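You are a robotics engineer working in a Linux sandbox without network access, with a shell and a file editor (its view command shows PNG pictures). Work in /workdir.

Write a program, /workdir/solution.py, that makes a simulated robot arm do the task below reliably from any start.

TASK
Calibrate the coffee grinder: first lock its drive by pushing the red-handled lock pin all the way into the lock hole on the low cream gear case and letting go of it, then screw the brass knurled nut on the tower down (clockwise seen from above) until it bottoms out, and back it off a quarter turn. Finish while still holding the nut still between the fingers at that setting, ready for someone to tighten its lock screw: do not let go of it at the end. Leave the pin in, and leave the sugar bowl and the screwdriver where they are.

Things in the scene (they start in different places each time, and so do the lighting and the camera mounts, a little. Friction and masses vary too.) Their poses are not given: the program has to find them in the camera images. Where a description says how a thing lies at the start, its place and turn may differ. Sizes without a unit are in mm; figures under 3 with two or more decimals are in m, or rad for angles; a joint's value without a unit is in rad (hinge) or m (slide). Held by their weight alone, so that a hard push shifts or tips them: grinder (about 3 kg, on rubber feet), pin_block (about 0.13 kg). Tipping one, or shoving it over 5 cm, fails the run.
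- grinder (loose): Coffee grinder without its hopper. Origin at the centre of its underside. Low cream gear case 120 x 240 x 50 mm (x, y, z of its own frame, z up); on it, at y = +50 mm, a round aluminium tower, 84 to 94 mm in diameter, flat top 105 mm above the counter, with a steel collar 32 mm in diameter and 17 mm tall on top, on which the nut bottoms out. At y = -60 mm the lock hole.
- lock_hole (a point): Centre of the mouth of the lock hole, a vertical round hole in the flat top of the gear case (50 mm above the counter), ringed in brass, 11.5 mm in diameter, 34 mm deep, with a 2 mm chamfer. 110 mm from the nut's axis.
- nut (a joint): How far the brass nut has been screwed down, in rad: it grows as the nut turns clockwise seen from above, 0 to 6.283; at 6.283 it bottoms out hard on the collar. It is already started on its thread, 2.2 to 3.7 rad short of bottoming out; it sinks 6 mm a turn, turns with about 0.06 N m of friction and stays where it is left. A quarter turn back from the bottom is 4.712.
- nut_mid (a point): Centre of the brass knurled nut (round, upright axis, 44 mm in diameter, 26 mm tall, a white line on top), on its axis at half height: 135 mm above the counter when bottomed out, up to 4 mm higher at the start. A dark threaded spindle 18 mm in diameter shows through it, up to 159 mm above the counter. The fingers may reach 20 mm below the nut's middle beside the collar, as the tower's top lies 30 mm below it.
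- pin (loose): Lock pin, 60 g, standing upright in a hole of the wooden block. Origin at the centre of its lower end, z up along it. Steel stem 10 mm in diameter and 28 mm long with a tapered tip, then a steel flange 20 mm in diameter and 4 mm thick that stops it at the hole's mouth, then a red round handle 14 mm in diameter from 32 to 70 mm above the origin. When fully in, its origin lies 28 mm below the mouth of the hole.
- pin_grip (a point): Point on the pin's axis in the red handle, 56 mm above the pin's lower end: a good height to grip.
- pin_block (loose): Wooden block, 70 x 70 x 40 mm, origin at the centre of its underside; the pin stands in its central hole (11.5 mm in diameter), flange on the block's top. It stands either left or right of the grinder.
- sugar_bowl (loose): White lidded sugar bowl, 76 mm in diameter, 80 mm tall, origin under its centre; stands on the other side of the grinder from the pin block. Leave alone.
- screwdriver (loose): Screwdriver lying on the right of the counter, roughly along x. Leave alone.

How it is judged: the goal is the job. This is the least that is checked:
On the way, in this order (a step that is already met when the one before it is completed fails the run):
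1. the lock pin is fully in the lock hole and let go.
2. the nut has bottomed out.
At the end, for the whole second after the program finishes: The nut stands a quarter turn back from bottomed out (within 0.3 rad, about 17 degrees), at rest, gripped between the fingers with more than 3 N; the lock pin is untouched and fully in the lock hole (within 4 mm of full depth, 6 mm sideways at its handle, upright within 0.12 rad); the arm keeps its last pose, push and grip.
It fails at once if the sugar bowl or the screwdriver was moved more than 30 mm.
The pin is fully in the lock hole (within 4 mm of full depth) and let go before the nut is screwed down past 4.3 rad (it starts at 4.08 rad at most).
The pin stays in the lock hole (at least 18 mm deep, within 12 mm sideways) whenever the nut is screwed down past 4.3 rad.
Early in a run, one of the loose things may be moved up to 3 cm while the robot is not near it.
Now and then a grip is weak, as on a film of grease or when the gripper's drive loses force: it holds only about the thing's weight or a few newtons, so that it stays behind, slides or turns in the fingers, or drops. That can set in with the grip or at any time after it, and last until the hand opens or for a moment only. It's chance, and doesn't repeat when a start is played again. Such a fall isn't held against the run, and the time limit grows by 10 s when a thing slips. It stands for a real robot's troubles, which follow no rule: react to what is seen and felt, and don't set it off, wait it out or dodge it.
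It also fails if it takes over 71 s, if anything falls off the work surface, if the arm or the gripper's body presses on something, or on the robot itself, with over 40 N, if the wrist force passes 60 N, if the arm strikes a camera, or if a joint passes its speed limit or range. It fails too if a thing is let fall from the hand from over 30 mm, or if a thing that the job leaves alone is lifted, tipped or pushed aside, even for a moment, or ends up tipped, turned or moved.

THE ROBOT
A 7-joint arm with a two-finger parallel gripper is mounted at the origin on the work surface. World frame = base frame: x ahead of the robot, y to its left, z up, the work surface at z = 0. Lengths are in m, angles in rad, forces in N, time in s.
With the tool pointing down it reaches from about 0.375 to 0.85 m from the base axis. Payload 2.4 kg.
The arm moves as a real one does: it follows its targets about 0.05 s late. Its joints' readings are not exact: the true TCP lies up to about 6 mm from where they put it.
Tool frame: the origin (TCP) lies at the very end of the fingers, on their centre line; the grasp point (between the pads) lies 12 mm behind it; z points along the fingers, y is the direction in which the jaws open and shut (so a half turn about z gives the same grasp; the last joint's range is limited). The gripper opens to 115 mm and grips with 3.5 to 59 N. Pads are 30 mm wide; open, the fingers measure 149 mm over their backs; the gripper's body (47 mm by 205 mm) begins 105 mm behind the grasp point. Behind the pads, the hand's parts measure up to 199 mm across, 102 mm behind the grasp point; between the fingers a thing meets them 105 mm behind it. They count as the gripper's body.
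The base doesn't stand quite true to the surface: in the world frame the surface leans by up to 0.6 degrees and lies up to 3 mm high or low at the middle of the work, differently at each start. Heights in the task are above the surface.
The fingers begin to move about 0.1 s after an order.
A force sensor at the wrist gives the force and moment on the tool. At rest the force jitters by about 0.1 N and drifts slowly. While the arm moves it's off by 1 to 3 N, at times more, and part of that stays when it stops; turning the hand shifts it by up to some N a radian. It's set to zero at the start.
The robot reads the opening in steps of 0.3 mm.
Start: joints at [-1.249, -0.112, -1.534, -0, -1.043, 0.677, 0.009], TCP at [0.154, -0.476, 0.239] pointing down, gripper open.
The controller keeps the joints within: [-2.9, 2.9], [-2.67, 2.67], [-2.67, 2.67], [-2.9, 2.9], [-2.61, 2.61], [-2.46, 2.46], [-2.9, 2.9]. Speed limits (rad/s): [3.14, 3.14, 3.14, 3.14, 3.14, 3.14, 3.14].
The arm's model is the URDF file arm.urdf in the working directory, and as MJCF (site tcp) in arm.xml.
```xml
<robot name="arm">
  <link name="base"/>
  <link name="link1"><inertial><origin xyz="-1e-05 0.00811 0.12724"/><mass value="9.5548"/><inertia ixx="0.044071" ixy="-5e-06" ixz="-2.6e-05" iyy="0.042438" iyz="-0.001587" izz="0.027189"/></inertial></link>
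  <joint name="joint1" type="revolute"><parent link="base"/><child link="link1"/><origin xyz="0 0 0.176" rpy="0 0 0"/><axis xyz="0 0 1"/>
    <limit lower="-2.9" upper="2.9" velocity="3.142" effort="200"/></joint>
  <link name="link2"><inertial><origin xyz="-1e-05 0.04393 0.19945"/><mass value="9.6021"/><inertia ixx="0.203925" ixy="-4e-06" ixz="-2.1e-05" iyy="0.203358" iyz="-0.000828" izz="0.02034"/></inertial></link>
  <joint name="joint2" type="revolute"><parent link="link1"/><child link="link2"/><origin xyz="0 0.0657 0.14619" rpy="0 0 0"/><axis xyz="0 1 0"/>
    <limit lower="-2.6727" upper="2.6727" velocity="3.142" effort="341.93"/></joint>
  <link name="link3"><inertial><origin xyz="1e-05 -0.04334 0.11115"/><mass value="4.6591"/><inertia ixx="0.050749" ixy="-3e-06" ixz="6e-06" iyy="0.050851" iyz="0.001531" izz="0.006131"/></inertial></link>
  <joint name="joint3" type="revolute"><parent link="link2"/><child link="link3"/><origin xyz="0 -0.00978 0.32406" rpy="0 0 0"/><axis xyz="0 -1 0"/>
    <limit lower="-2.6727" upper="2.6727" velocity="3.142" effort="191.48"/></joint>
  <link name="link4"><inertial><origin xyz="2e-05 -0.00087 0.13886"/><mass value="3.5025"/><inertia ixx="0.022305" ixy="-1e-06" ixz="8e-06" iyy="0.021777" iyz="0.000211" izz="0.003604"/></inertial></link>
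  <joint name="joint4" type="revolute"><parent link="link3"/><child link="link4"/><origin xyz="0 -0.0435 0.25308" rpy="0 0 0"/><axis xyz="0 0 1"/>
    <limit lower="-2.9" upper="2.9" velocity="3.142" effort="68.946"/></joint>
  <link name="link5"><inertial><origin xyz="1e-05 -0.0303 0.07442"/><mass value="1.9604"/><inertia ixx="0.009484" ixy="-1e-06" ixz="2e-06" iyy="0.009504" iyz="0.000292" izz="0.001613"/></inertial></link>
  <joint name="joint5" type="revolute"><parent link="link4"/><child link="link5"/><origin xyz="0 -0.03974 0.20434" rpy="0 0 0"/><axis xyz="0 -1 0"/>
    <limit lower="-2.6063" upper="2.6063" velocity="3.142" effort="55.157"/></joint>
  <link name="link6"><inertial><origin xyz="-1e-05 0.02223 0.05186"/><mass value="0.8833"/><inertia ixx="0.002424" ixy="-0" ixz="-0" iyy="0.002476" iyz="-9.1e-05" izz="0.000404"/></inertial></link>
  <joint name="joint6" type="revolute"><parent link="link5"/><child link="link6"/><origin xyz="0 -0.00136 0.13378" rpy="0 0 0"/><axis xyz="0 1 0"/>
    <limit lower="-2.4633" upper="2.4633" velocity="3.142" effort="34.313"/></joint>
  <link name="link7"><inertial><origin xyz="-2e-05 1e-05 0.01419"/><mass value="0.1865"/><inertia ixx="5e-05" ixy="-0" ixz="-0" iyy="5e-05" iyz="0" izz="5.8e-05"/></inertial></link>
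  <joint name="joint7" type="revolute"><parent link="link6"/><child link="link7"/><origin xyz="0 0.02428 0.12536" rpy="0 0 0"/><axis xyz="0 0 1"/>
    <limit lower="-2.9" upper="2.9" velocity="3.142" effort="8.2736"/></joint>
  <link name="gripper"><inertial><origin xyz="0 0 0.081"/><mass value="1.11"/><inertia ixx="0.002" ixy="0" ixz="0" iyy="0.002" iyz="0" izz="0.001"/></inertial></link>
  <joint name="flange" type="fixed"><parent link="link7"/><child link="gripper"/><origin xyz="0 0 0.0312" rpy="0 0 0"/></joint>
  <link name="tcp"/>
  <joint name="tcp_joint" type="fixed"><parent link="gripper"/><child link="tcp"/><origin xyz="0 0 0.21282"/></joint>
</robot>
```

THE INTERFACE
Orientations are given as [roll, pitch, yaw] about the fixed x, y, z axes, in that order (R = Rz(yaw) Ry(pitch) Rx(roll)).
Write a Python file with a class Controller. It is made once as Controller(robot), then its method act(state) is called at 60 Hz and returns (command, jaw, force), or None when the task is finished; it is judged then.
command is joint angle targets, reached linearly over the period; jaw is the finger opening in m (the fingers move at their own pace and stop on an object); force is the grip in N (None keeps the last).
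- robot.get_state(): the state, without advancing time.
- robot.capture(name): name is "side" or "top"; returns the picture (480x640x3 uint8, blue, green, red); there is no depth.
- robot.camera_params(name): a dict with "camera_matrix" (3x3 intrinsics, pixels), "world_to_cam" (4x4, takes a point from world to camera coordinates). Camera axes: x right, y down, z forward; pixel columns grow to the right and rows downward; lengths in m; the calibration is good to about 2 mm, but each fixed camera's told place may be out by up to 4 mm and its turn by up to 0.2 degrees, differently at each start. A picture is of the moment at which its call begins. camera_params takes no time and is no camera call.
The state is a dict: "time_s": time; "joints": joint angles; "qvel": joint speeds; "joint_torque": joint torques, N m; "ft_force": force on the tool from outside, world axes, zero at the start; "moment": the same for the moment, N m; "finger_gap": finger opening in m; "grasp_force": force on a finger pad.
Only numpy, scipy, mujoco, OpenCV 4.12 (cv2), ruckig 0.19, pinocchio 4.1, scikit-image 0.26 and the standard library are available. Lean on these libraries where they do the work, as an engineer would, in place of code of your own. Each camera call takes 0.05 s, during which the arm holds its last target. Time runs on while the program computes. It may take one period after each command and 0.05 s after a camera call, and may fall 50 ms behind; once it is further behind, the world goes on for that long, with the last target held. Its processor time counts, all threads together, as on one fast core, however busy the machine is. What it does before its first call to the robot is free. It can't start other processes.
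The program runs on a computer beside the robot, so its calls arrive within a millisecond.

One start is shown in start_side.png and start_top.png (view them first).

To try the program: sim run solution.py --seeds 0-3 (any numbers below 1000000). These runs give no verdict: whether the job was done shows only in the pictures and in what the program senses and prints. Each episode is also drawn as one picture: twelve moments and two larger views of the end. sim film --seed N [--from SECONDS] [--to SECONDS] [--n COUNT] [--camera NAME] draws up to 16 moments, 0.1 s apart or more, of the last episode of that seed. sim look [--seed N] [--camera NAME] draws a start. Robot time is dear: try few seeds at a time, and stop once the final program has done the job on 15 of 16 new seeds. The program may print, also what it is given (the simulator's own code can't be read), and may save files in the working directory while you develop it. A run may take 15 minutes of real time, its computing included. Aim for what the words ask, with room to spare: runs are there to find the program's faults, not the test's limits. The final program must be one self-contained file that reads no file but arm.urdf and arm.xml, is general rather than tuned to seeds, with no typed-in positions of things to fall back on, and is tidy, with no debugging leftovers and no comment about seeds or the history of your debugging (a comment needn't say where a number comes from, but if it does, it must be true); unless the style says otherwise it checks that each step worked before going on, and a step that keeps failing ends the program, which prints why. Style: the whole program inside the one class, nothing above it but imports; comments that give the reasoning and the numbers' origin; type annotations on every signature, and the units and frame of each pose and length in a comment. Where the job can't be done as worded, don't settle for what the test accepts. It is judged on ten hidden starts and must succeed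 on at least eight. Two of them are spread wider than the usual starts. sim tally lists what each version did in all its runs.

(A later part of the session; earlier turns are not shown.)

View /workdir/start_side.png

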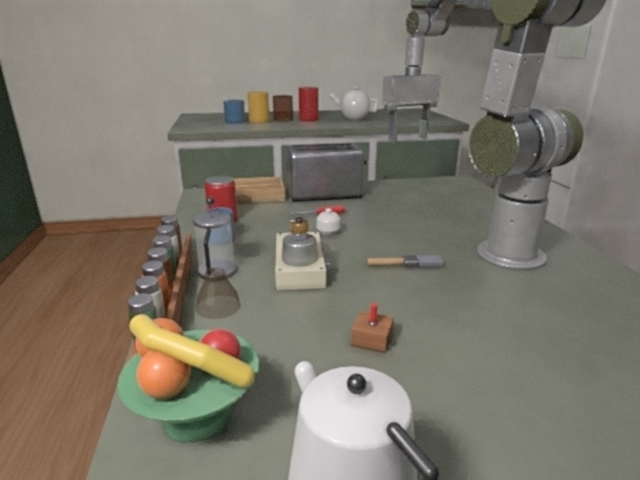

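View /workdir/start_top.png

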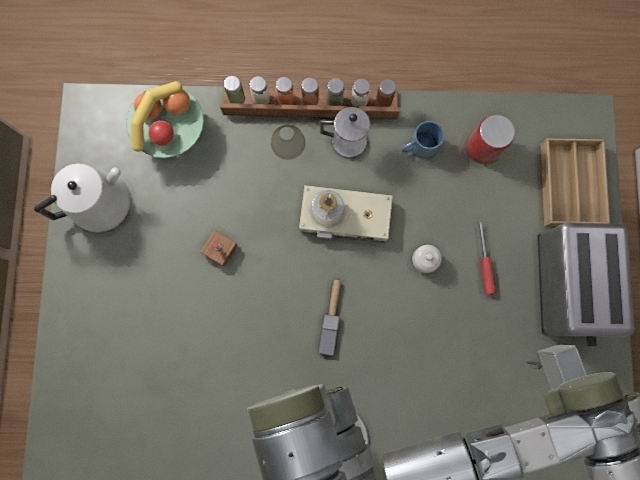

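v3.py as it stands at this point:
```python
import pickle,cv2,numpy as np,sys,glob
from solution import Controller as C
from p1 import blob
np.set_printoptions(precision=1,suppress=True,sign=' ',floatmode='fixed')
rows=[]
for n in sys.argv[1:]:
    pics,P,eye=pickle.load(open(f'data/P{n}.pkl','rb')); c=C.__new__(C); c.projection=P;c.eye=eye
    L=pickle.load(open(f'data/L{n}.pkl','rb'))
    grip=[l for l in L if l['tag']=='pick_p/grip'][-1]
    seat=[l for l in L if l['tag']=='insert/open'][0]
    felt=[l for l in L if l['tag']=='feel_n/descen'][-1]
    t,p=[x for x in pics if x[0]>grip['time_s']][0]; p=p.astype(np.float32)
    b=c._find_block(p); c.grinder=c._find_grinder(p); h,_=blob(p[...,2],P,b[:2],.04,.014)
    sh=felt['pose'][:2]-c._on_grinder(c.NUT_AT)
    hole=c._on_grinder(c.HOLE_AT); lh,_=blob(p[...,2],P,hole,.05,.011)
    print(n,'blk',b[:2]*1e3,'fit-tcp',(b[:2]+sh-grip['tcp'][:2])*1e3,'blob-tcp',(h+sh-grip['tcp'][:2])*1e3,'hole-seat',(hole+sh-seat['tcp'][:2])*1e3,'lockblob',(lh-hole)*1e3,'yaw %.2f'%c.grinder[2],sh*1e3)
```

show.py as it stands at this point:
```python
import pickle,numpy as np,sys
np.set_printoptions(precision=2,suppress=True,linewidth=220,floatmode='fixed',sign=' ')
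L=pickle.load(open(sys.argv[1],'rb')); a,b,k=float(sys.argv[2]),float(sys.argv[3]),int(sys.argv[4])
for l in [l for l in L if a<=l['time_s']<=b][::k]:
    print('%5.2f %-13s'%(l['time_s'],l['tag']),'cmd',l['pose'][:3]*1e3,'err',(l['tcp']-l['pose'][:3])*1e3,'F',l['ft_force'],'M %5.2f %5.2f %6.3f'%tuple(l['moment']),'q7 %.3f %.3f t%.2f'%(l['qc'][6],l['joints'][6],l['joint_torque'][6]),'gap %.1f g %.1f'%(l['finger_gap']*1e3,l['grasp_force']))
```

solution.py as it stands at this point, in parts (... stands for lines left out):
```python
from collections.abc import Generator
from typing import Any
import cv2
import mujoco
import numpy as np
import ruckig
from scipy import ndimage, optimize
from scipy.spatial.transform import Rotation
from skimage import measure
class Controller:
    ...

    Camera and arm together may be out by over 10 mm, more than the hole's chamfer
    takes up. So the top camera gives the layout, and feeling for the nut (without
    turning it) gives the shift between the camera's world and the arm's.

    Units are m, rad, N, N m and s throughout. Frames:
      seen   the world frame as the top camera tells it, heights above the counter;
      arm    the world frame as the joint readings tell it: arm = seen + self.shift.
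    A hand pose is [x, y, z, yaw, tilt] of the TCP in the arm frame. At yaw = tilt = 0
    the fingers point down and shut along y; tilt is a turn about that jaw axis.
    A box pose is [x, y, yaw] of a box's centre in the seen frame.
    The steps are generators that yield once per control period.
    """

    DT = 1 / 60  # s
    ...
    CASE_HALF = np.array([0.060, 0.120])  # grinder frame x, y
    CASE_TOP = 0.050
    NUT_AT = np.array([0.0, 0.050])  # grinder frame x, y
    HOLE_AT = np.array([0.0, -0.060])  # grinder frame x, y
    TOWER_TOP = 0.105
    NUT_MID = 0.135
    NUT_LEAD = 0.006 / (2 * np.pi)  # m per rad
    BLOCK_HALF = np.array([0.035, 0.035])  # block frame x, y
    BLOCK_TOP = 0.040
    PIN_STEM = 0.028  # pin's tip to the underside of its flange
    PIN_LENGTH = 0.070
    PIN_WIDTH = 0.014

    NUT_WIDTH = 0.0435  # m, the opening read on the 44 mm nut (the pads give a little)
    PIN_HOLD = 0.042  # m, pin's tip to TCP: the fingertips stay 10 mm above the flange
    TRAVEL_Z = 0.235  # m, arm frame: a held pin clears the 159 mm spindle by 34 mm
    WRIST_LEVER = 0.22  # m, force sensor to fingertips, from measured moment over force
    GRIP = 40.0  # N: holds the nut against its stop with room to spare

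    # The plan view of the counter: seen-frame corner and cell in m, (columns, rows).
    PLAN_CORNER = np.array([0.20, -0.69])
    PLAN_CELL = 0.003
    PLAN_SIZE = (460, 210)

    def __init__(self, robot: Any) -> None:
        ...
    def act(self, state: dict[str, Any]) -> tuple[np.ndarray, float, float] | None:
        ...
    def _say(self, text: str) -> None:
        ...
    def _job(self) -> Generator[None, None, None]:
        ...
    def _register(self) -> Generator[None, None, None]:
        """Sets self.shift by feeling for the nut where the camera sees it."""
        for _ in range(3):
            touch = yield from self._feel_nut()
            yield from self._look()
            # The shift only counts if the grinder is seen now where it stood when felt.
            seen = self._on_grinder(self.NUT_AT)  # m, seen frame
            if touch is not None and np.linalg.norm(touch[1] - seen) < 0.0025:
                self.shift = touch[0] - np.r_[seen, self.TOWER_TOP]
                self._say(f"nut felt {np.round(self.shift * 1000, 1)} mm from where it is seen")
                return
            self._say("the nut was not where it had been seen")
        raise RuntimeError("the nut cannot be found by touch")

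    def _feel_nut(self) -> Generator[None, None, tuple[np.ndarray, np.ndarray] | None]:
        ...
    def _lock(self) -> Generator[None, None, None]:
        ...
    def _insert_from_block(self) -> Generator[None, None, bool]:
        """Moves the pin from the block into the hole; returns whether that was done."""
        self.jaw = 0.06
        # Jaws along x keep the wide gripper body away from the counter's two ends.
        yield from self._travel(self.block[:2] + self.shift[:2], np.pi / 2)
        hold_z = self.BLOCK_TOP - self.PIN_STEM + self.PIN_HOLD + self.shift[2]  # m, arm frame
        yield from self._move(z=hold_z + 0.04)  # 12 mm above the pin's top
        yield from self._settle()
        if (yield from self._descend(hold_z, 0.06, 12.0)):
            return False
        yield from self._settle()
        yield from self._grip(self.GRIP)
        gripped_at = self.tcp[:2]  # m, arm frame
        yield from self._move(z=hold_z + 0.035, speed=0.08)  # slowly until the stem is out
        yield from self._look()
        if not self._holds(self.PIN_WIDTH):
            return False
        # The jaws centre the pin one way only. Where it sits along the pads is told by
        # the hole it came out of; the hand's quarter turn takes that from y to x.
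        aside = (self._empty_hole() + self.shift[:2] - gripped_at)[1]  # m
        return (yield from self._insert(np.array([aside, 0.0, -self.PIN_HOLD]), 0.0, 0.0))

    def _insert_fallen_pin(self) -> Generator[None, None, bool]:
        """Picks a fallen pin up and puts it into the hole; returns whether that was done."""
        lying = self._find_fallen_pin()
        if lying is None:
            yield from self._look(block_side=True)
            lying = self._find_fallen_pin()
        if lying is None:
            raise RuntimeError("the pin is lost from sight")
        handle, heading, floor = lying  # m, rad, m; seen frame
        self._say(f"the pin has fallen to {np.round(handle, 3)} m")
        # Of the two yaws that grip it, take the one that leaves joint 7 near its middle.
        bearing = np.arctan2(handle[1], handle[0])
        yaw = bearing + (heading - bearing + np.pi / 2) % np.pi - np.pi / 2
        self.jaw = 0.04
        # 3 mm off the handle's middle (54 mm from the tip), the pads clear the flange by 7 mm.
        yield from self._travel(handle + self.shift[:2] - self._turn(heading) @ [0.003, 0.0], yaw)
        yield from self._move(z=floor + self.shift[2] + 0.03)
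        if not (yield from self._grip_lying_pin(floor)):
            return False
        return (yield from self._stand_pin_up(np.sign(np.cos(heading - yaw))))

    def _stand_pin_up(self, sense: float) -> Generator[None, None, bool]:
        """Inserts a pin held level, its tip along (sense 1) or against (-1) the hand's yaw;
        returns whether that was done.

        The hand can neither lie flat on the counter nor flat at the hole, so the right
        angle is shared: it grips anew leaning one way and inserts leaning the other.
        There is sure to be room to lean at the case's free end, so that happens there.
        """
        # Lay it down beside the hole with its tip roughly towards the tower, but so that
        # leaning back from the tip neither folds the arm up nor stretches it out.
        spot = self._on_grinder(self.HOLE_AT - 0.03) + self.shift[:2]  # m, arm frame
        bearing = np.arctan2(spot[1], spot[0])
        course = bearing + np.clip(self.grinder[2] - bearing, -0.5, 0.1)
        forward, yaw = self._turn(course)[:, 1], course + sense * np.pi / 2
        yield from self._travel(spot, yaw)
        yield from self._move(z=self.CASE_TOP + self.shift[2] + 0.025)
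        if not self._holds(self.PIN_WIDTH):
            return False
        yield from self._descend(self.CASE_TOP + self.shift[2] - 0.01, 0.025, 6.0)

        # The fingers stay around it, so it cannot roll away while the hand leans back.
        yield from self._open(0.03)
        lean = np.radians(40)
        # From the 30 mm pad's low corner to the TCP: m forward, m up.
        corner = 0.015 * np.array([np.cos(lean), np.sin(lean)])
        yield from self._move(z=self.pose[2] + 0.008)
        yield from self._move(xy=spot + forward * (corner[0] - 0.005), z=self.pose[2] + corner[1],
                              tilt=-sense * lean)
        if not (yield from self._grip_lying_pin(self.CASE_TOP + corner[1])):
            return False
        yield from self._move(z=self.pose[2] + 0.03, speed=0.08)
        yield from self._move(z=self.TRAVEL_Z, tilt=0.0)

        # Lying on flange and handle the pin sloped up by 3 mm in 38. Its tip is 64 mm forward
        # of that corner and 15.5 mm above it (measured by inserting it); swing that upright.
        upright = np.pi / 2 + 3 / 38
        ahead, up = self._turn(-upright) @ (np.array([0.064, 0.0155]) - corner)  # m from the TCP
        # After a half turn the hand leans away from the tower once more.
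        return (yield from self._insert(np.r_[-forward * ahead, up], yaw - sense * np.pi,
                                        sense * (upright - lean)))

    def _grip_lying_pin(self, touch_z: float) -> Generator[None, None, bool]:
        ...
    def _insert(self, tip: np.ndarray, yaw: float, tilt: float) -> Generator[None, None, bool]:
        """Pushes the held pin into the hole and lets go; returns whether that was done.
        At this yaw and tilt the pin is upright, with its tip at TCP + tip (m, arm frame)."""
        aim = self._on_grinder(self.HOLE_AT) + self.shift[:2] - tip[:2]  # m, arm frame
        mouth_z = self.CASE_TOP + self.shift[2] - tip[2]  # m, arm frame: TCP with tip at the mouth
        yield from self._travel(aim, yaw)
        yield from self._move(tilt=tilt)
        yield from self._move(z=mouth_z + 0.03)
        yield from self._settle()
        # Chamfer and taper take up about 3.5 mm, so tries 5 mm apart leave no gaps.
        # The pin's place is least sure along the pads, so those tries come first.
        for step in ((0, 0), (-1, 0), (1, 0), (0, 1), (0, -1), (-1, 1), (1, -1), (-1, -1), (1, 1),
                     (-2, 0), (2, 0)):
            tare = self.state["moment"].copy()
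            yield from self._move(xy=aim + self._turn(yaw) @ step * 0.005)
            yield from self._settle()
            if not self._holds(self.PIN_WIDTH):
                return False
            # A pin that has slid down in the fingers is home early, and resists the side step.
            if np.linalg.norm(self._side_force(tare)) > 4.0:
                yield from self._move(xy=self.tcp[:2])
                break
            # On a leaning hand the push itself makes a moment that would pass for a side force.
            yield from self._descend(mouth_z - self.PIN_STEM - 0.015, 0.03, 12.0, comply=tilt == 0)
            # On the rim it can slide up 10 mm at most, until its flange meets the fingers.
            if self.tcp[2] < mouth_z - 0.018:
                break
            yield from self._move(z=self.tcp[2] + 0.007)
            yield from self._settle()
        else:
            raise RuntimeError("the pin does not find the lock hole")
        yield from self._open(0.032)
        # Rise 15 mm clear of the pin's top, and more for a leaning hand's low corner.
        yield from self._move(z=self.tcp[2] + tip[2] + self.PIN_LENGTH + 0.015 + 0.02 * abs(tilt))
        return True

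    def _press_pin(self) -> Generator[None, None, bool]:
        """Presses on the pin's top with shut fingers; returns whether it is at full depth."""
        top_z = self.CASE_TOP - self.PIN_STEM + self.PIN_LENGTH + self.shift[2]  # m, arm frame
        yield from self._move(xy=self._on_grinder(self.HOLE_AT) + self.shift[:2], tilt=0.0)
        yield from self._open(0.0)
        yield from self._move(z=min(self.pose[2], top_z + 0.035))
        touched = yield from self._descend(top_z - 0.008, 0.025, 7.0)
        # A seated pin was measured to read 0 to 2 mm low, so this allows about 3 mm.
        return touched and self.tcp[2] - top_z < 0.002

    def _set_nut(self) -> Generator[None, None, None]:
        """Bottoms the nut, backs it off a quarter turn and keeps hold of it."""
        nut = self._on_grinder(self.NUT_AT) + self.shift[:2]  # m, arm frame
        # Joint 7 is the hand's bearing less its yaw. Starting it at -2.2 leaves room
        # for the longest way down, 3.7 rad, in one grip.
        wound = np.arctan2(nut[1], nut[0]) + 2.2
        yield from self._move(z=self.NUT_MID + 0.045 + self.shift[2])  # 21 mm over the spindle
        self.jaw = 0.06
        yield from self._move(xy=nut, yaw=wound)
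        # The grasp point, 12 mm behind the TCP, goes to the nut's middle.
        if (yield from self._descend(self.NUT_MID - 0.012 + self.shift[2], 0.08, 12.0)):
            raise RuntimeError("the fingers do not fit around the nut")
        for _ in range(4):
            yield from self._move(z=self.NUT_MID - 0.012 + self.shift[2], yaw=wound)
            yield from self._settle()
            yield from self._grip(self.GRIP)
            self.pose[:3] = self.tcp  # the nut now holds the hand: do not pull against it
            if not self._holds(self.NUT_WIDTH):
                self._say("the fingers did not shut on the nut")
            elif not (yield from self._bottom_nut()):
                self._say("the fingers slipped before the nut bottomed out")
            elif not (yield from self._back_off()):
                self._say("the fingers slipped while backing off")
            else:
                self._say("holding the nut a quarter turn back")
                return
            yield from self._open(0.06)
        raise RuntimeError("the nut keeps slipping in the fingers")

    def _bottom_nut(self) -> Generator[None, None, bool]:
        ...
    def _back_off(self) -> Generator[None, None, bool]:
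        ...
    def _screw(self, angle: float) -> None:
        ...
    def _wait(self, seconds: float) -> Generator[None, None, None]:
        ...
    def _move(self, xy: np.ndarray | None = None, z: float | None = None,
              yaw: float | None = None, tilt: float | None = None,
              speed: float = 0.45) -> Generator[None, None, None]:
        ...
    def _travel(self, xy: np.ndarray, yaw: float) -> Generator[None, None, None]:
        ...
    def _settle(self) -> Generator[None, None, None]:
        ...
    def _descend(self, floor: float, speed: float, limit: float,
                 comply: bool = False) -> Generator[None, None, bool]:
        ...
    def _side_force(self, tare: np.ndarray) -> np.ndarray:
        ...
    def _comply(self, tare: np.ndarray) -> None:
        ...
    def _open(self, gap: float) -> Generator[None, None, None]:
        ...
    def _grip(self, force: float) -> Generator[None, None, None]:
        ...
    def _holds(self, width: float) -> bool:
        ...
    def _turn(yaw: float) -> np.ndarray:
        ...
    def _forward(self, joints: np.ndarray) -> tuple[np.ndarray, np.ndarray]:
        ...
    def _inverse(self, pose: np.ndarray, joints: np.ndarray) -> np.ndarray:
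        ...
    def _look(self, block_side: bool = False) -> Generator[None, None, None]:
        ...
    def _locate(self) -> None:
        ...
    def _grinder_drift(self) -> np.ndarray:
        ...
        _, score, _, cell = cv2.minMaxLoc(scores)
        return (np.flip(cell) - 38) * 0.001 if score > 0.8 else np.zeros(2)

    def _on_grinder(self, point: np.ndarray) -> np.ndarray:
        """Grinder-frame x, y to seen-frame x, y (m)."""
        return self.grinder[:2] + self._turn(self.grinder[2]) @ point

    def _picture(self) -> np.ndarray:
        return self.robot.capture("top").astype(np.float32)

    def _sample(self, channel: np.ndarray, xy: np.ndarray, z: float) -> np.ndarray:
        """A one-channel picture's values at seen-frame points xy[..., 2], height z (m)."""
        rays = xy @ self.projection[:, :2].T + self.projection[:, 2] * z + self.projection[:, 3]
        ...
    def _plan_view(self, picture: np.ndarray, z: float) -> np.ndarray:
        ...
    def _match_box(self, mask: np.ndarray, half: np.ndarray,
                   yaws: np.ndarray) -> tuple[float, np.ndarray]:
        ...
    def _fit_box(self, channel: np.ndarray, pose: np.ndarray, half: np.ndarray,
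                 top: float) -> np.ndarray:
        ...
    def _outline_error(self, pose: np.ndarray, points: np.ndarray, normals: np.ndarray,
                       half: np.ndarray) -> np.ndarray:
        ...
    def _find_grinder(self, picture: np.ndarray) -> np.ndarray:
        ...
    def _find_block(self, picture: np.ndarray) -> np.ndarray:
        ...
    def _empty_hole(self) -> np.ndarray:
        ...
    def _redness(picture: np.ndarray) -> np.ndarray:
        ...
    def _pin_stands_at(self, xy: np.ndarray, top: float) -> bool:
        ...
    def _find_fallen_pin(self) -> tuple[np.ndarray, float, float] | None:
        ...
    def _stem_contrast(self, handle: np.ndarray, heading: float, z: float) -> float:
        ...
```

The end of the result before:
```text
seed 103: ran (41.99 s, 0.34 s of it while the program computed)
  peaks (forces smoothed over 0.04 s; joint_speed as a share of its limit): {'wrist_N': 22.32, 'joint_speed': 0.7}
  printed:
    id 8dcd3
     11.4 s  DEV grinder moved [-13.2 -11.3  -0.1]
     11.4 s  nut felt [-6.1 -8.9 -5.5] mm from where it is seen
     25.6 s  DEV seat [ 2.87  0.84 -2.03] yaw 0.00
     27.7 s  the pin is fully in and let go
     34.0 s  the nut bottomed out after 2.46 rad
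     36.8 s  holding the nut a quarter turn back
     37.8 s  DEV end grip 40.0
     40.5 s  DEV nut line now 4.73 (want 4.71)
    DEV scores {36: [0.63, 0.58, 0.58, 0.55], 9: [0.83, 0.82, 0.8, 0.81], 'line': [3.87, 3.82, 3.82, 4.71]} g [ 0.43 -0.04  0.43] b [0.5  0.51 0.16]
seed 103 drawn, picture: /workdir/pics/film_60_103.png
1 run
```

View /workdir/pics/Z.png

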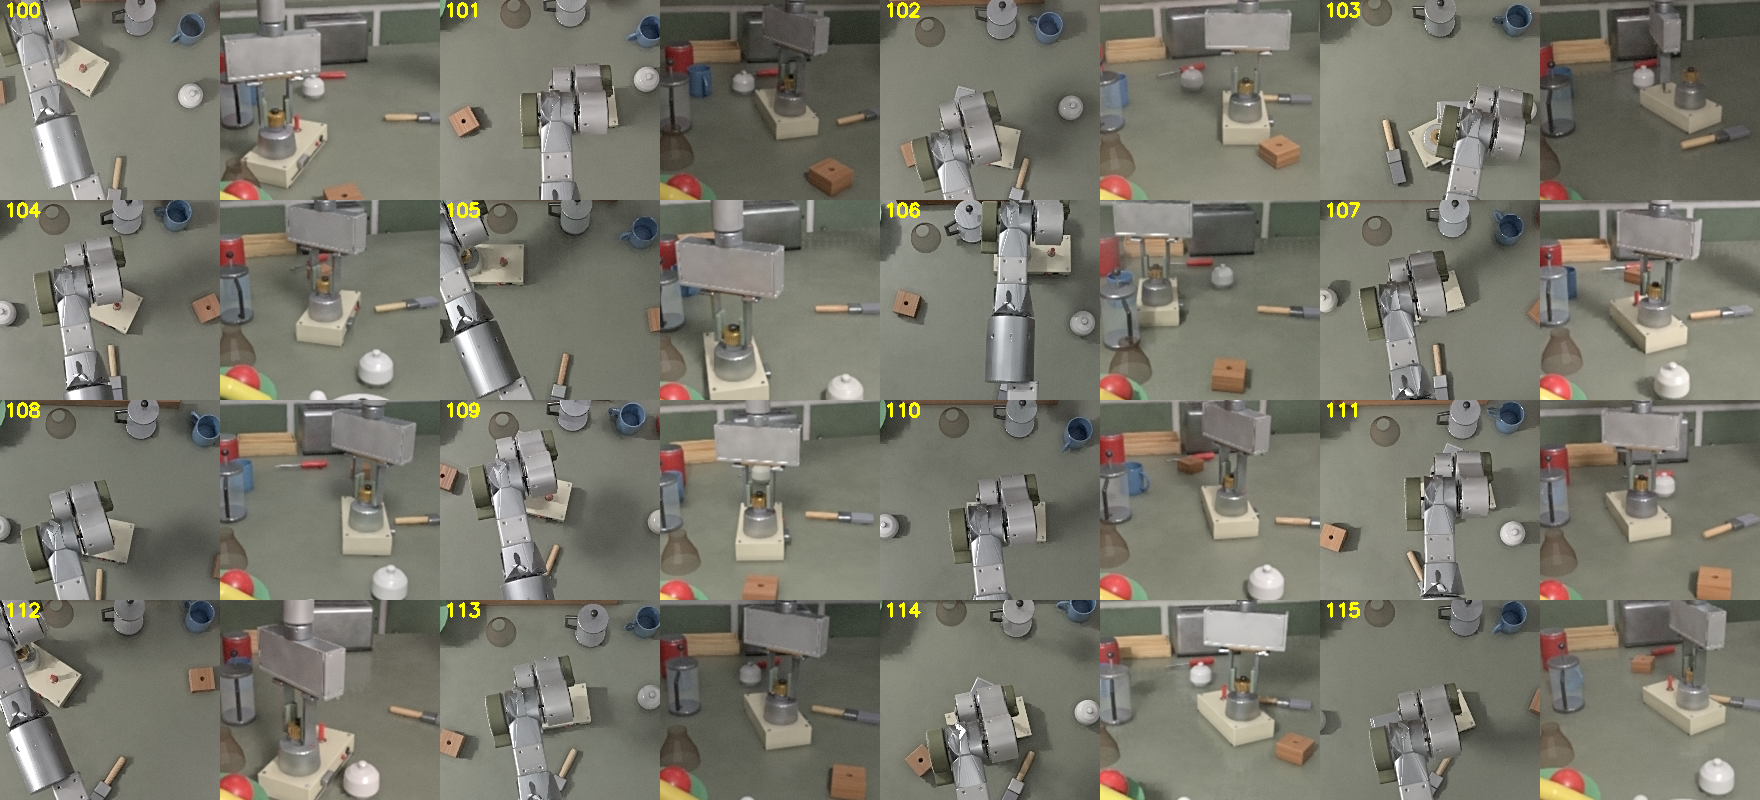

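```bash
cd /workdir; python - <<'E'
import cv2,numpy as np
im=cv2.imread('pics/film_59_103.png')
def z(x,y,w,f): return cv2.resize(np.clip(im[y:y+w,x:x+w]*1.7,0,255).astype(np.uint8),(480,480),interpolation=cv2.INTER_CUBIC)
cv2.imwrite('pics/Z.png',np.vstack([np.hstack([z(870,840,96,5),z(445,285,48,10),z(737,305,48,10)]),np.hstack([z(1037,305,48,10),z(135,530,48,10),z(435,530,48,10)])]))
E
python v3.py 8dcd3; python show.py data/L8dcd3.pkl 23.5 26 6 | cut -c1-190
```

View /workdir/pics/Z.png

```text
23.50 descen/descen cmd [ 448.37 -100.30  114.99] err [ 0.16 -0.44  1.59] F [-0.53  0.98 -0.63] M  0.05  0.04  0.005 q7 -0.210 -0.211 t0.29 gap 13.2 g 39.9
23.60 descen/descen cmd [ 448.37 -100.30  111.99] err [ 0.59 -0.53  2.78] F [ 0.29  1.20 -0.81] M  0.02 -0.04 -0.001 q7 -0.210 -0.211 t0.31 gap 13.2 g 39.9
23.70 descen/descen cmd [ 448.37 -100.30  108.99] err [-0.64 -0.24  2.56] F [-0.74  0.86 -1.11] M  0.05  0.03 -0.002 q7 -0.210 -0.211 t0.29 gap 13.2 g 39.9
23.80 descen/descen cmd [ 448.37 -100.30  105.99] err [-0.21 -0.32  3.32] F [-0.57  1.18 -0.63] M  0.04  0.01  0.003 q7 -0.210 -0.211 t0.29 gap 13.2 g 39.9
23.90 descen/descen cmd [ 448.37 -100.30  102.99] err [-0.03 -0.16  3.53] F [-0.23  0.87 -0.65] M  0.05 -0.00 -0.003 q7 -0.210 -0.210 t0.30 gap 13.2 g 39.9
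24.00 descen/descen cmd [ 448.37 -100.30   99.99] err [-0.39 -0.11  2.71] F [-0.86  0.33 -1.00] M  0.05  0.02 -0.000 q7 -0.210 -0.211 t0.29 gap 13.2 g 39.9
24.10 descen/descen cmd [ 448.37 -100.30   96.99] err [-0.25  0.05  2.20] F [ 0.17  0.81 -0.79] M  0.05  0.01 -0.007 q7 -0.210 -0.211 t0.30 gap 13.2 g 39.9
24.20 descen/descen cmd [ 448.37 -100.30   93.99] err [-0.16  0.10  1.93] F [-0.19  1.36 -0.75] M  0.05  0.02 -0.000 q7 -0.210 -0.210 t0.32 gap 13.2 g 39.9
24.30 descen/descen cmd [ 448.37 -100.30   90.99] err [-0.12  0.11  1.79] F [-0.58  1.14 -1.20] M  0.04  0.02  0.003 q7 -0.210 -0.210 t0.33 gap 13.2 g 39.9
24.40 descen/descen cmd [ 448.37 -100.30   87.99] err [-0.06  0.10  1.74] F [-0.40  0.61 -0.99] M  0.04  0.02  0.010 q7 -0.210 -0.211 t0.33 gap 13.2 g 39.9
24.50 descen/descen cmd [ 448.37 -100.30   84.99] err [-0.04  0.09  1.71] F [-0.38  1.14 -0.72] M  0.04  0.01 -0.002 q7 -0.210 -0.211 t0.33 gap 13.2 g 39.9
24.60 descen/descen cmd [ 448.37 -100.30   81.99] err [ 0.04  0.07  1.87] F [-0.76  0.98  4.52] M  0.06  0.11  0.001 q7 -0.210 -0.210 t0.31 gap 13.2 g 39.9
24.70 descen/descen cmd [ 448.45 -100.17   78.99] err [ 1.60  0.11  2.41] F [ 0.71  2.79  1.26] M  0.59 -0.38  0.002 q7 -0.210 -0.210 t0.31 gap 13.2 g 40.0
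24.80 descen/descen cmd [448.79 -99.82  75.99] err [ 1.20  0.26  1.88] F [ 1.13  2.58 -0.17] M  0.47 -0.49 -0.001 q7 -0.209 -0.210 t0.30 gap 13.2 g 40.0
24.90 descen/descen cmd [449.10 -99.61  72.99] err [ 0.94  0.27  1.75] F [ 1.00  2.44 -0.00] M  0.34 -0.43  0.004 q7 -0.209 -0.209 t0.34 gap 13.2 g 40.0
25.00 descen/descen cmd [449.38 -99.49  69.99] err [ 0.75  0.23  1.68] F [ 0.76  1.78 -0.30] M  0.26 -0.39  0.009 q7 -0.208 -0.209 t0.29 gap 13.2 g 39.9
25.10 descen/descen cmd [449.62 -99.43  66.99] err [ 0.59  0.20  1.62] F [ 1.05  1.61 -0.29] M  0.20 -0.34  0.009 q7 -0.208 -0.208 t0.30 gap 13.2 g 39.9
25.20 descen/descen cmd [449.82 -99.40  63.99] err [ 0.46  0.19  1.59] F [ 0.29  1.64 -0.35] M  0.16 -0.30  0.002 q7 -0.208 -0.208 t0.30 gap 13.2 g 39.9
25.30 descen/descen cmd [449.97 -99.40  60.99] err [ 0.37  0.20  1.57] F [ 0.46  1.09 -0.36] M  0.14 -0.25  0.002 q7 -0.208 -0.208 t0.30 gap 13.2 g 39.9
25.40 descen/descen cmd [450.09 -99.40  57.99] err [ 0.30  0.19  1.55] F [ 0.50  1.55 -0.38] M  0.11 -0.20  0.010 q7 -0.208 -0.208 t0.30 gap 13.2 g 39.9
25.50 descen/descen cmd [450.16 -99.40  54.99] err [ 0.28  0.19  1.58] F [-0.23  0.51 10.26] M -0.06 -0.17  0.006 q7 -0.208 -0.208 t0.32 gap 13.2 g 39.9
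25.60 insert/open   cmd [450.10 -99.36  56.47] err [ 1.04 -0.15 -0.03] F [-1.97  1.57 17.77] M  0.27  0.59 -0.006 q7 -0.208 -0.208 t0.33 gap 13.2 g 40.0
25.70 insert/open   cmd [450.10 -99.36  56.47] err [ 0.91 -0.27 -0.28] F [ 0.59 -0.57  1.28] M -0.08 -0.10 -0.002 q7 -0.208 -0.208 t0.33 gap 14.5 g 0.0
25.80 insert/open   cmd [450.10 -99.36  56.47] err [-2.70  0.74 -2.66] F [-1.16  0.90 -0.32] M  0.05  0.12  0.004 q7 -0.208 -0.208 t0.31 gap 24.7 g 0.0
25.90 insert/move   cmd [450.10 -99.36  56.63] err [-0.81  0.30 -1.82] F [ 0.42  0.73  0.39] M  0.03 -0.05 -0.002 q7 -0.208 -0.208 t0.34 gap 31.0 g 0.0
26.00 insert/move   cmd [450.10 -99.36  60.96] err [-2.12  0.59 -6.59] F [-0.81  1.61 -0.80] M  0.05  0.02  0.006 q7 -0.208 -0.208 t0.28 gap 31.8 g 0.0
Traceback (most recent call last):
  File "/workdir/v3.py", line 9, in <module>
    grip=[l for l in L if l['tag']=='pick_p/grip'][-1]
         ~~~~~~~~~~~~~~~~~~~~~~~~~~~~~~~~~~~~~~~~~^^^^
IndexError: list index out of range
```

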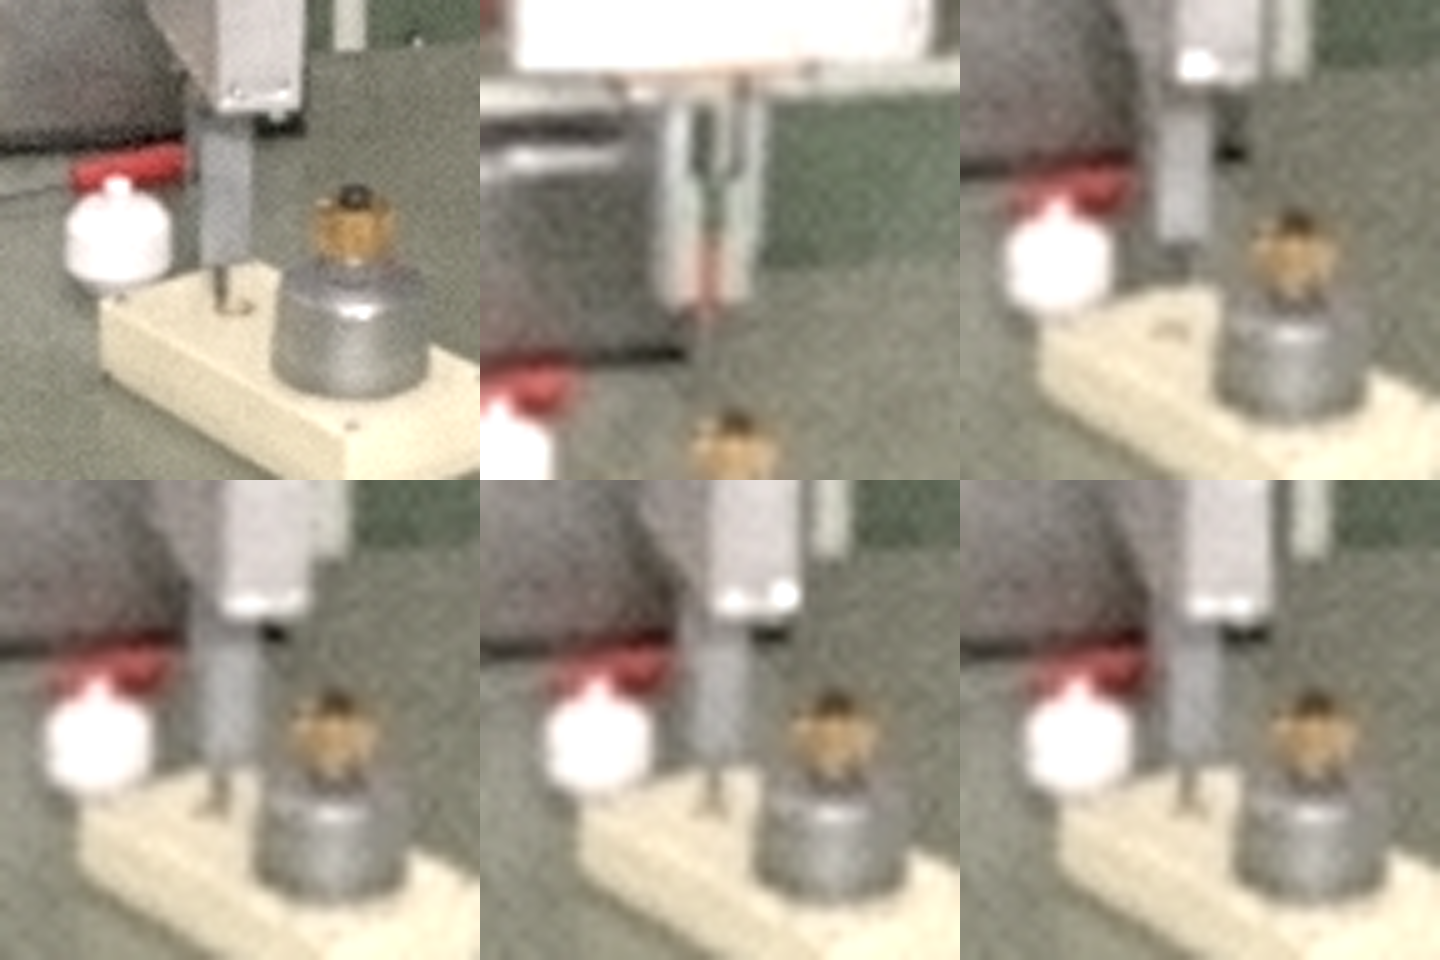

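```bash
cd /workdir; python - <<'E'
import numpy as np
# aiming error along the pads (mm) against sin(block bearing) - sin(nut bearing), from the earlier logs
e=[-4,-.7,1.6,1.7,-.4,-2,2.4,-1.3,2.5,3.7,-1.4,.8,-1.1,1,-.5,-1.3]
d=[.56,-.46,-.42,-.78,.45,.56,-.6,.35,-.55,-1.05,.44,-.48,.16,-.5,.13,.5]
p=np.polyfit(d,e,1);print(p,np.std(e),np.std(e-np.polyval(p,d)))
E
cat > e8.py <<'E'
exec(open('ed.py').read())
rep('''      arm    the world frame as the joint readings tell it: arm = seen + self.shift.
''','''      arm    the world frame as the joint readings tell it: see _to_arm and self.shift.
''')
rep('''    GRIP = 40.0''','''    INWARD = 0.003  # m the arm frame lies towards the base, fitted to measured aiming errors
    GRIP = 40.0''')
rep("self.shift = touch[0] - np.r_[seen, self.TOWER_TOP]","self.shift += touch[0] - np.r_[self._to_arm(seen), self.TOWER_TOP]")
rep("mm from where it is seen","mm from where it was expected")
rep("self._travel(self.block[:2] + self.shift[:2], ","self._travel(self._to_arm(self.block[:2]), ")
rep("(self._empty_hole() + self.shift[:2] - gripped_at)","(self._to_arm(self._empty_hole()) - gripped_at)")
rep("handle + self.shift[:2] - ","self._to_arm(handle) - ")
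rep("self._on_grinder(self.HOLE_AT - 0.03) + self.shift[:2]","self._to_arm(self._on_grinder(self.HOLE_AT - 0.03))")
rep("aim = self._on_grinder(self.HOLE_AT) + self.shift[:2]","aim = self._to_arm(self._on_grinder(self.HOLE_AT))")
rep("xy=self._on_grinder(self.HOLE_AT) + self.shift[:2]","xy=self._to_arm(self._on_grinder(self.HOLE_AT))")
rep("self._on_grinder(self.NUT_AT) + self.shift[:2]","self._to_arm(self._on_grinder(self.NUT_AT))")
assert 'shift[:2]' not in s
rep('''    def _picture(''','''    def _to_arm(self, xy: np.ndarray) -> np.ndarray:
        """Seen-frame x, y to arm-frame x, y (m). Part of the difference turns with the arm."""
        return xy + self.shift[:2] - self.INWARD * xy / np.linalg.norm(xy)

    def _picture(''')
rep('''        # Chamfer and taper take up about 3.5 mm, so tries 5 mm apart leave no gaps.
        # The pin's place is least sure along the pads, so those tries come first.
        for step in ((0, 0), (-1, 0), (1, 0), (0, 1), (0, -1), (-1, 1), (1, -1), (-1, -1), (1, 1),
                     (-2, 0), (2, 0)):
''','''        # Chamfer and taper take up about 3 mm, and on a honeycomb of tries 4 mm apart no
        # point is over 2.3 mm from one. Steps are mm along and across the pads, nearest first.
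        for step in ((0, 0), (-4, 0), (4, 0), (2, 3.5), (-2, -3.5), (-2, 3.5), (2, -3.5),
                     (-6, 3.5), (-6, -3.5), (0, -7), (6, -3.5), (6, 3.5), (0, 7), (-8, 0), (8, 0)):
''')
rep("@ step * 0.005)","@ step * 0.001)")
done()
E
python e8.py; awk 'length>102{print FNR": "$0}' solution.py; cat solution.py devtail.py faulttail.py > dev2.py; sim run dev2.py --seeds 11,103 | grep -v -e scores -e printed
```

```text
[-3.25581912 -0.28139589] 1.9393539517065985 0.8824325062971582
seed 11: ran (42.86 s, 0.29 s of it while the program computed)
  peaks (forces smoothed over 0.04 s; joint_speed as a share of its limit): {'wrist_N': 18.55, 'joint_speed': 0.7}
    id f3ce1
     11.6 s  DEV grinder moved [-8.6 25.3 -0.4]
     11.6 s  nut felt [ 4.3  0.3 -6. ] mm from where it was expected
     25.2 s  DEV seat [-3.61 -0.95 -2.83] yaw 0.00
     27.3 s  the pin is fully in and let go
     34.9 s  the nut bottomed out after 3.48 rad
     37.8 s  holding the nut a quarter turn back
     38.8 s  DEV end grip 40.0
     41.4 s  DEV nut line now 4.80 (want 4.71)
seed 103: ran (41.7 s, 0.25 s of it while the program computed)
  peaks (forces smoothed over 0.04 s; joint_speed as a share of its limit): {'wrist_N': 22.46, 'joint_speed': 0.7}
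    id 8dcd3
     11.4 s  DEV grinder moved [-13.2 -11.3  -0.1]
     11.4 s  nut felt [-3.1 -8.8 -5.5] mm from where it was expected
     25.4 s  DEV seat [-1.79  0.38 -1.96] yaw 0.00
     27.4 s  the pin is fully in and let go
     33.7 s  the nut bottomed out after 2.46 rad
     36.5 s  holding the nut a quarter turn back
     37.5 s  DEV end grip 40.0
     40.2 s  DEV nut line now 4.71 (want 4.71)
seed 11 drawn, picture: /workdir/pics/film_62_11.png
seed 103 drawn, picture: /workdir/pics/film_62_103.png
2 run
```

```bash
cd /workdir; md5sum solution.py; sim run solution.py --seeds 200-215 | grep -v -e printed -e drawn -e 'nut felt'; sim tally; python - <<'E'
import cv2,numpy as np,glob
T=[]
for s in range(200,216):
    im=cv2.imread(glob.glob(f'pics/film_*_{s}.png')[0]); a=im[790:990,130:480]; b=im[810:1010,790:1010]
    v=np.hstack([a,b]); cv2.putText(v,str(s),(4,16),0,.6,(0,255,255),2); T.append(v)
T+=[T[0]*0]*2
cv2.imwrite('pics/Z.png',np.vstack([np.hstack(T[i:i+3]) for i in range(0,18,3)]))
E
```

View /workdir/pics/Z.png

```text
8f78435801fdc612e309ddd88744e0ed  solution.py
seed 200: ran (37.99 s, 0.21 s of it while the program computed)
  peaks (forces smoothed over 0.04 s; joint_speed as a share of its limit): {'wrist_N': 18.68, 'joint_speed': 0.7}
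     27.1 s  the pin is fully in and let go
     33.9 s  the nut bottomed out after 2.87 rad
     36.7 s  holding the nut a quarter turn back
seed 201: ran (37.24 s, 0.24 s of it while the program computed)
  peaks (forces smoothed over 0.04 s; joint_speed as a share of its limit): {'wrist_N': 15.26, 'joint_speed': 0.7}
     26.5 s  the pin is fully in and let go
     33.1 s  the nut bottomed out after 2.71 rad
     35.9 s  holding the nut a quarter turn back
seed 202: ran (45.99 s, 0.26 s of it while the program computed)
  peaks (forces smoothed over 0.04 s; joint_speed as a share of its limit): {'wrist_N': 21.89, 'joint_speed': 0.77}
      9.7 s  the nut was not where it had been seen
     34.7 s  the pin is fully in and let go
     41.9 s  the nut bottomed out after 3.25 rad
     44.7 s  holding the nut a quarter turn back
seed 203: ran (38.35 s, 0.22 s of it while the program computed)
  peaks (forces smoothed over 0.04 s; joint_speed as a share of its limit): {'wrist_N': 15.0, 'joint_speed': 0.7}
     27.0 s  the pin is fully in and let go
     34.2 s  the nut bottomed out after 3.24 rad
     37.0 s  holding the nut a quarter turn back
seed 204: ran (38.14 s, 0.23 s of it while the program computed)
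  peaks (forces smoothed over 0.04 s; joint_speed as a share of its limit): {'wrist_N': 18.15, 'joint_speed': 0.7}
     26.2 s  the pin is fully in and let go
     34.0 s  the nut bottomed out after 3.71 rad
     36.8 s  holding the nut a quarter turn back
seed 205: ran (38.39 s, 0.17 s of it while the program computed)
  peaks (forces smoothed over 0.04 s; joint_speed as a share of its limit): {'wrist_N': 15.45, 'joint_speed': 0.7}
     27.2 s  the pin is fully in and let go
     34.3 s  the nut bottomed out after 3.09 rad
     37.1 s  holding the nut a quarter turn back
seed 206: ran (37.27 s, 0.23 s of it while the program computed)
  peaks (forces smoothed over 0.04 s; joint_speed as a share of its limit): {'wrist_N': 14.01, 'joint_speed': 0.7}
     26.5 s  the pin is fully in and let go
     33.1 s  the nut bottomed out after 2.41 rad
     36.0 s  holding the nut a quarter turn back
seed 207: ran (36.32 s, 0.23 s of it while the program computed)
  peaks (forces smoothed over 0.04 s; joint_speed as a share of its limit): {'wrist_N': 19.52, 'joint_speed': 0.7}
     25.8 s  the pin is fully in and let go
     32.2 s  the nut bottomed out after 2.52 rad
     35.0 s  holding the nut a quarter turn back
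seed 208: ran (37.0 s, 0.2 s of it while the program computed)
  peaks (forces smoothed over 0.04 s; joint_speed as a share of its limit): {'wrist_N': 17.32, 'joint_speed': 0.7}
     26.5 s  the pin is fully in and let go
     32.9 s  the nut bottomed out after 2.36 rad
     35.7 s  holding the nut a quarter turn back
seed 209: ran (37.72 s, 0.2 s of it while the program computed)
  peaks (forces smoothed over 0.04 s; joint_speed as a share of its limit): {'wrist_N': 18.07, 'joint_speed': 0.7}
     26.1 s  the pin is fully in and let go
     33.6 s  the nut bottomed out after 3.50 rad
     36.4 s  holding the nut a quarter turn back
seed 210: ran (47.72 s, 0.25 s of it while the program computed)
  peaks (forces smoothed over 0.04 s; joint_speed as a share of its limit): {'wrist_N': 20.5, 'joint_speed': 0.76}
     10.2 s  the nut was not where it had been seen
     36.0 s  the pin is fully in and let go
     43.6 s  the nut bottomed out after 3.60 rad
     46.4 s  holding the nut a quarter turn back
seed 211: ran (37.64 s, 0.21 s of it while the program computed)
  peaks (forces smoothed over 0.04 s; joint_speed as a share of its limit): {'wrist_N': 19.21, 'joint_speed': 0.7}
     26.2 s  the pin is fully in and let go
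     33.5 s  the nut bottomed out after 3.23 rad
     36.3 s  holding the nut a quarter turn back
seed 212: ran (36.86 s, 0.21 s of it while the program computed)
  peaks (forces smoothed over 0.04 s; joint_speed as a share of its limit): {'wrist_N': 20.03, 'joint_speed': 0.7}
     25.2 s  the pin is fully in and let go
     32.7 s  the nut bottomed out after 3.45 rad
     35.6 s  holding the nut a quarter turn back
seed 213: ran (37.92 s, 0.17 s of it while the program computed)
  peaks (forces smoothed over 0.04 s; joint_speed as a share of its limit): {'wrist_N': 17.47, 'joint_speed': 0.7}
     26.8 s  the pin is fully in and let go
     33.8 s  the nut bottomed out after 3.12 rad
     36.6 s  holding the nut a quarter turn back
seed 214: ran (36.88 s, 0.21 s of it while the program computed)
  peaks (forces smoothed over 0.04 s; joint_speed as a share of its limit): {'wrist_N': 20.94, 'joint_speed': 0.7}
     25.7 s  the pin is fully in and let go
     32.7 s  the nut bottomed out after 3.02 rad
     35.6 s  holding the nut a quarter turn back
seed 215: ran (37.57 s, 0.22 s of it while the program computed)
  peaks (forces smoothed over 0.04 s; joint_speed as a share of its limit): {'wrist_N': 16.86, 'joint_speed': 0.7}
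     26.5 s  the pin is fully in and let go
     33.4 s  the nut bottomed out after 2.94 rad
     36.3 s  holding the nut a quarter turn back
16 run
versions 1-1: 12 runs
version 2, exp.py: 1 runs, on seeds 0; peak wrist force 12 N, highest fall 0 mm, largest shift of a thing to be left alone 0 mm
version 3, dev.py: 2 runs, on seeds 0-1; peak wrist force 18 N, highest fall 0 mm, largest shift of a thing to be left alone 2 mm
version 4, dev.py: 4 runs, on seeds 2-5; peak wrist force 24 N, highest fall 0 mm, largest shift of a thing to be left alone 3 mm
version 5, dev.py: 4 runs, on seeds 6-9; peak wrist force 22 N, highest fall 0 mm, largest shift of a thing to be left alone 2 mm
version 6, dev.py: 8 runs, on seeds 10-17; peak wrist force 23 N, highest fall 0 mm, largest shift of a thing to be left alone 2 mm
version 7, dev2.py: 4 runs, on seeds 10,12,14-15; peak wrist force 9 N, highest fall 162 mm, largest shift of a thing to be left alone 2 mm
version 8, dev2.py: 2 runs, on seeds 10,12; peak wrist force 19 N, highest fall 155 mm, largest shift of a thing to be left alone 2 mm
version 9, dev2.py: 3 runs, on seeds 14-16; peak wrist force 24 N, highest fall 147 mm, largest shift of a thing to be left alone 1 mm
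version 10, dev2.py: 4 runs, on seeds 18-20,103; peak wrist force 23 N, highest fall 159 mm, largest shift of a thing to be left alone 2 mm
version 11, solution.py: 16 runs, on seeds 100-115; peak wrist force 22 N, highest fall 0 mm, largest shift of a thing to be left alone 2 mm
version 12, dev2.py: 2 runs, on seeds 11,103; peak wrist force 22 N, highest fall 0 mm, largest shift of a thing to be left alone 1 mm
version 13, solution.py as it stands: 16 runs, on seeds 200-215; peak wrist force 22 N, highest fall 0 mm, largest shift of a thing to be left alone 2 mm
```

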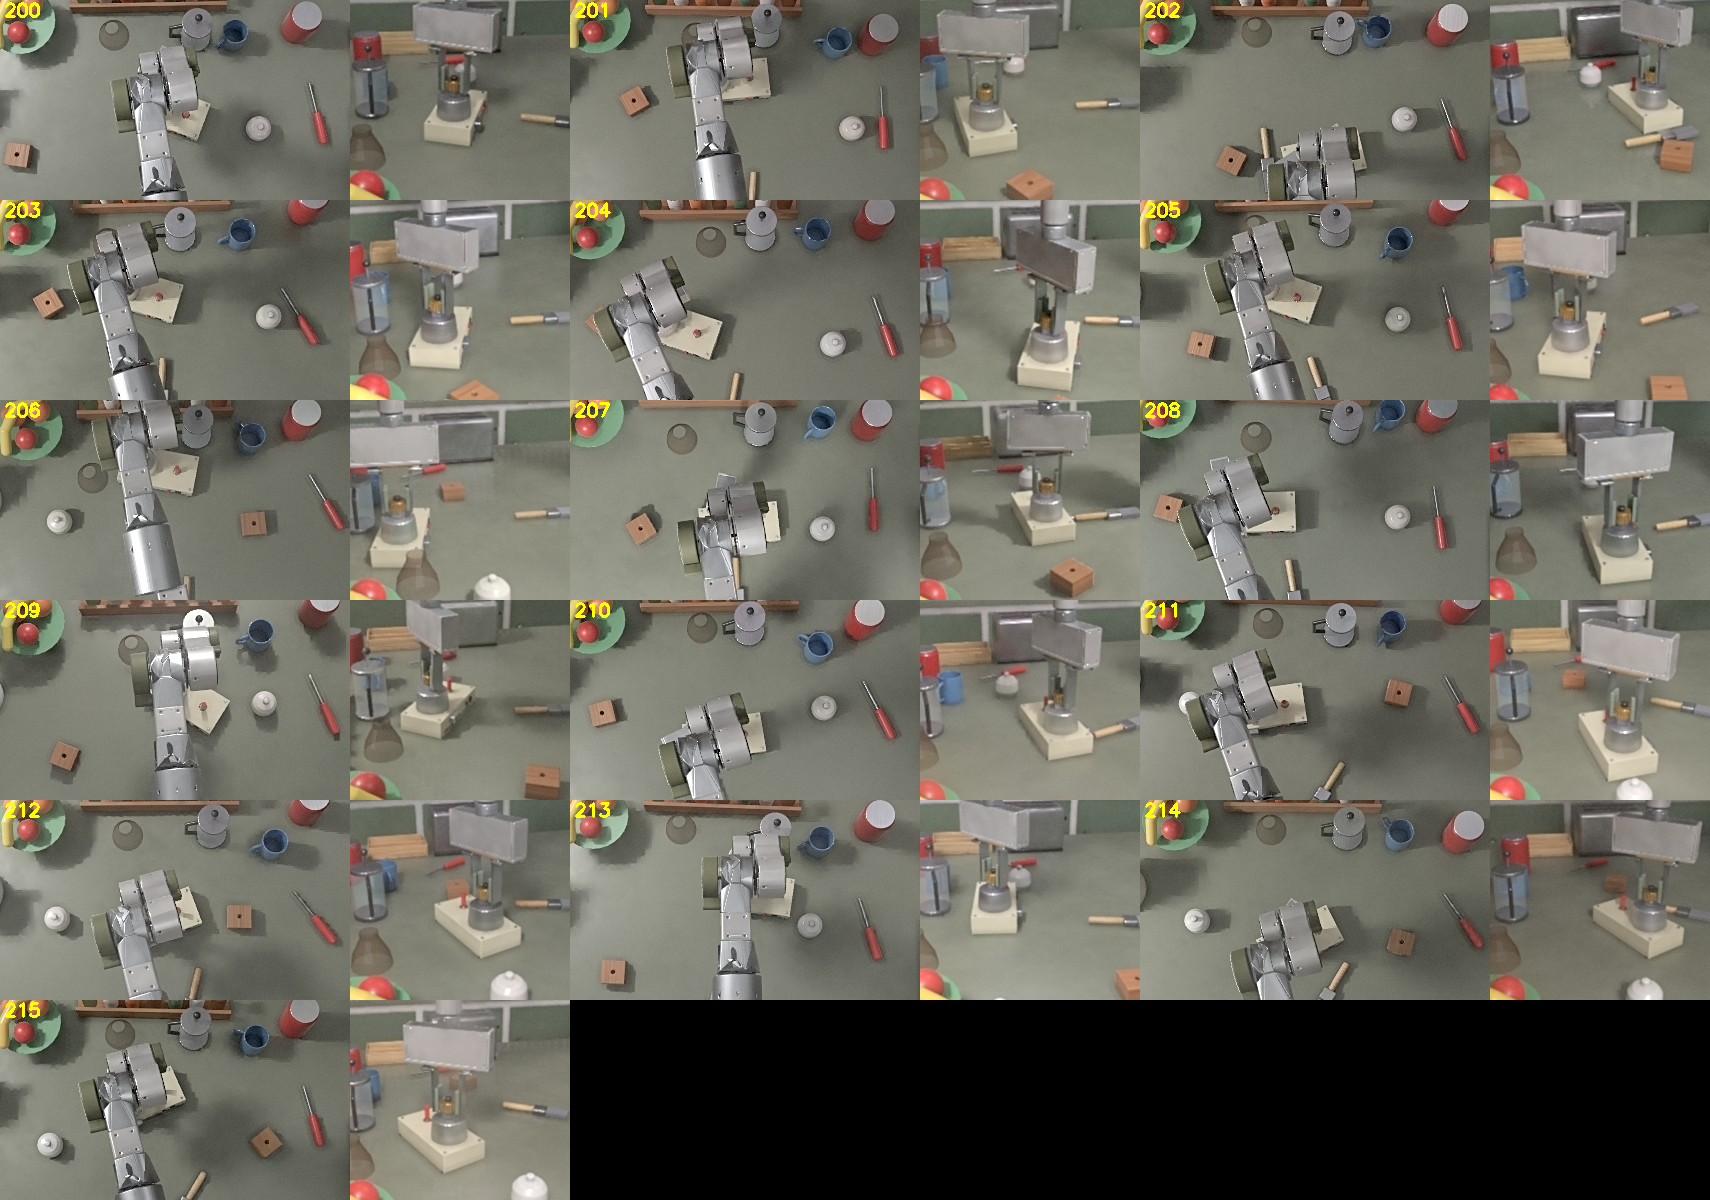

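```bash
cd /workdir; grep -n -i -E 'DEV|seed|debug|pickle|open\(.[^s0]' solution.py | grep -v _open; md5sum solution.py; mkdir -p scratch; for f in *.py MODE data; do [ $f != solution.py ] && mv $f scratch/; done; rm -rf __pycache__; ls
```

```text
8f78435801fdc612e309ddd88744e0ed  solution.py
arm.urdf
arm.xml
pics
scratch
solution.py
start_side.png
start_top.png
```

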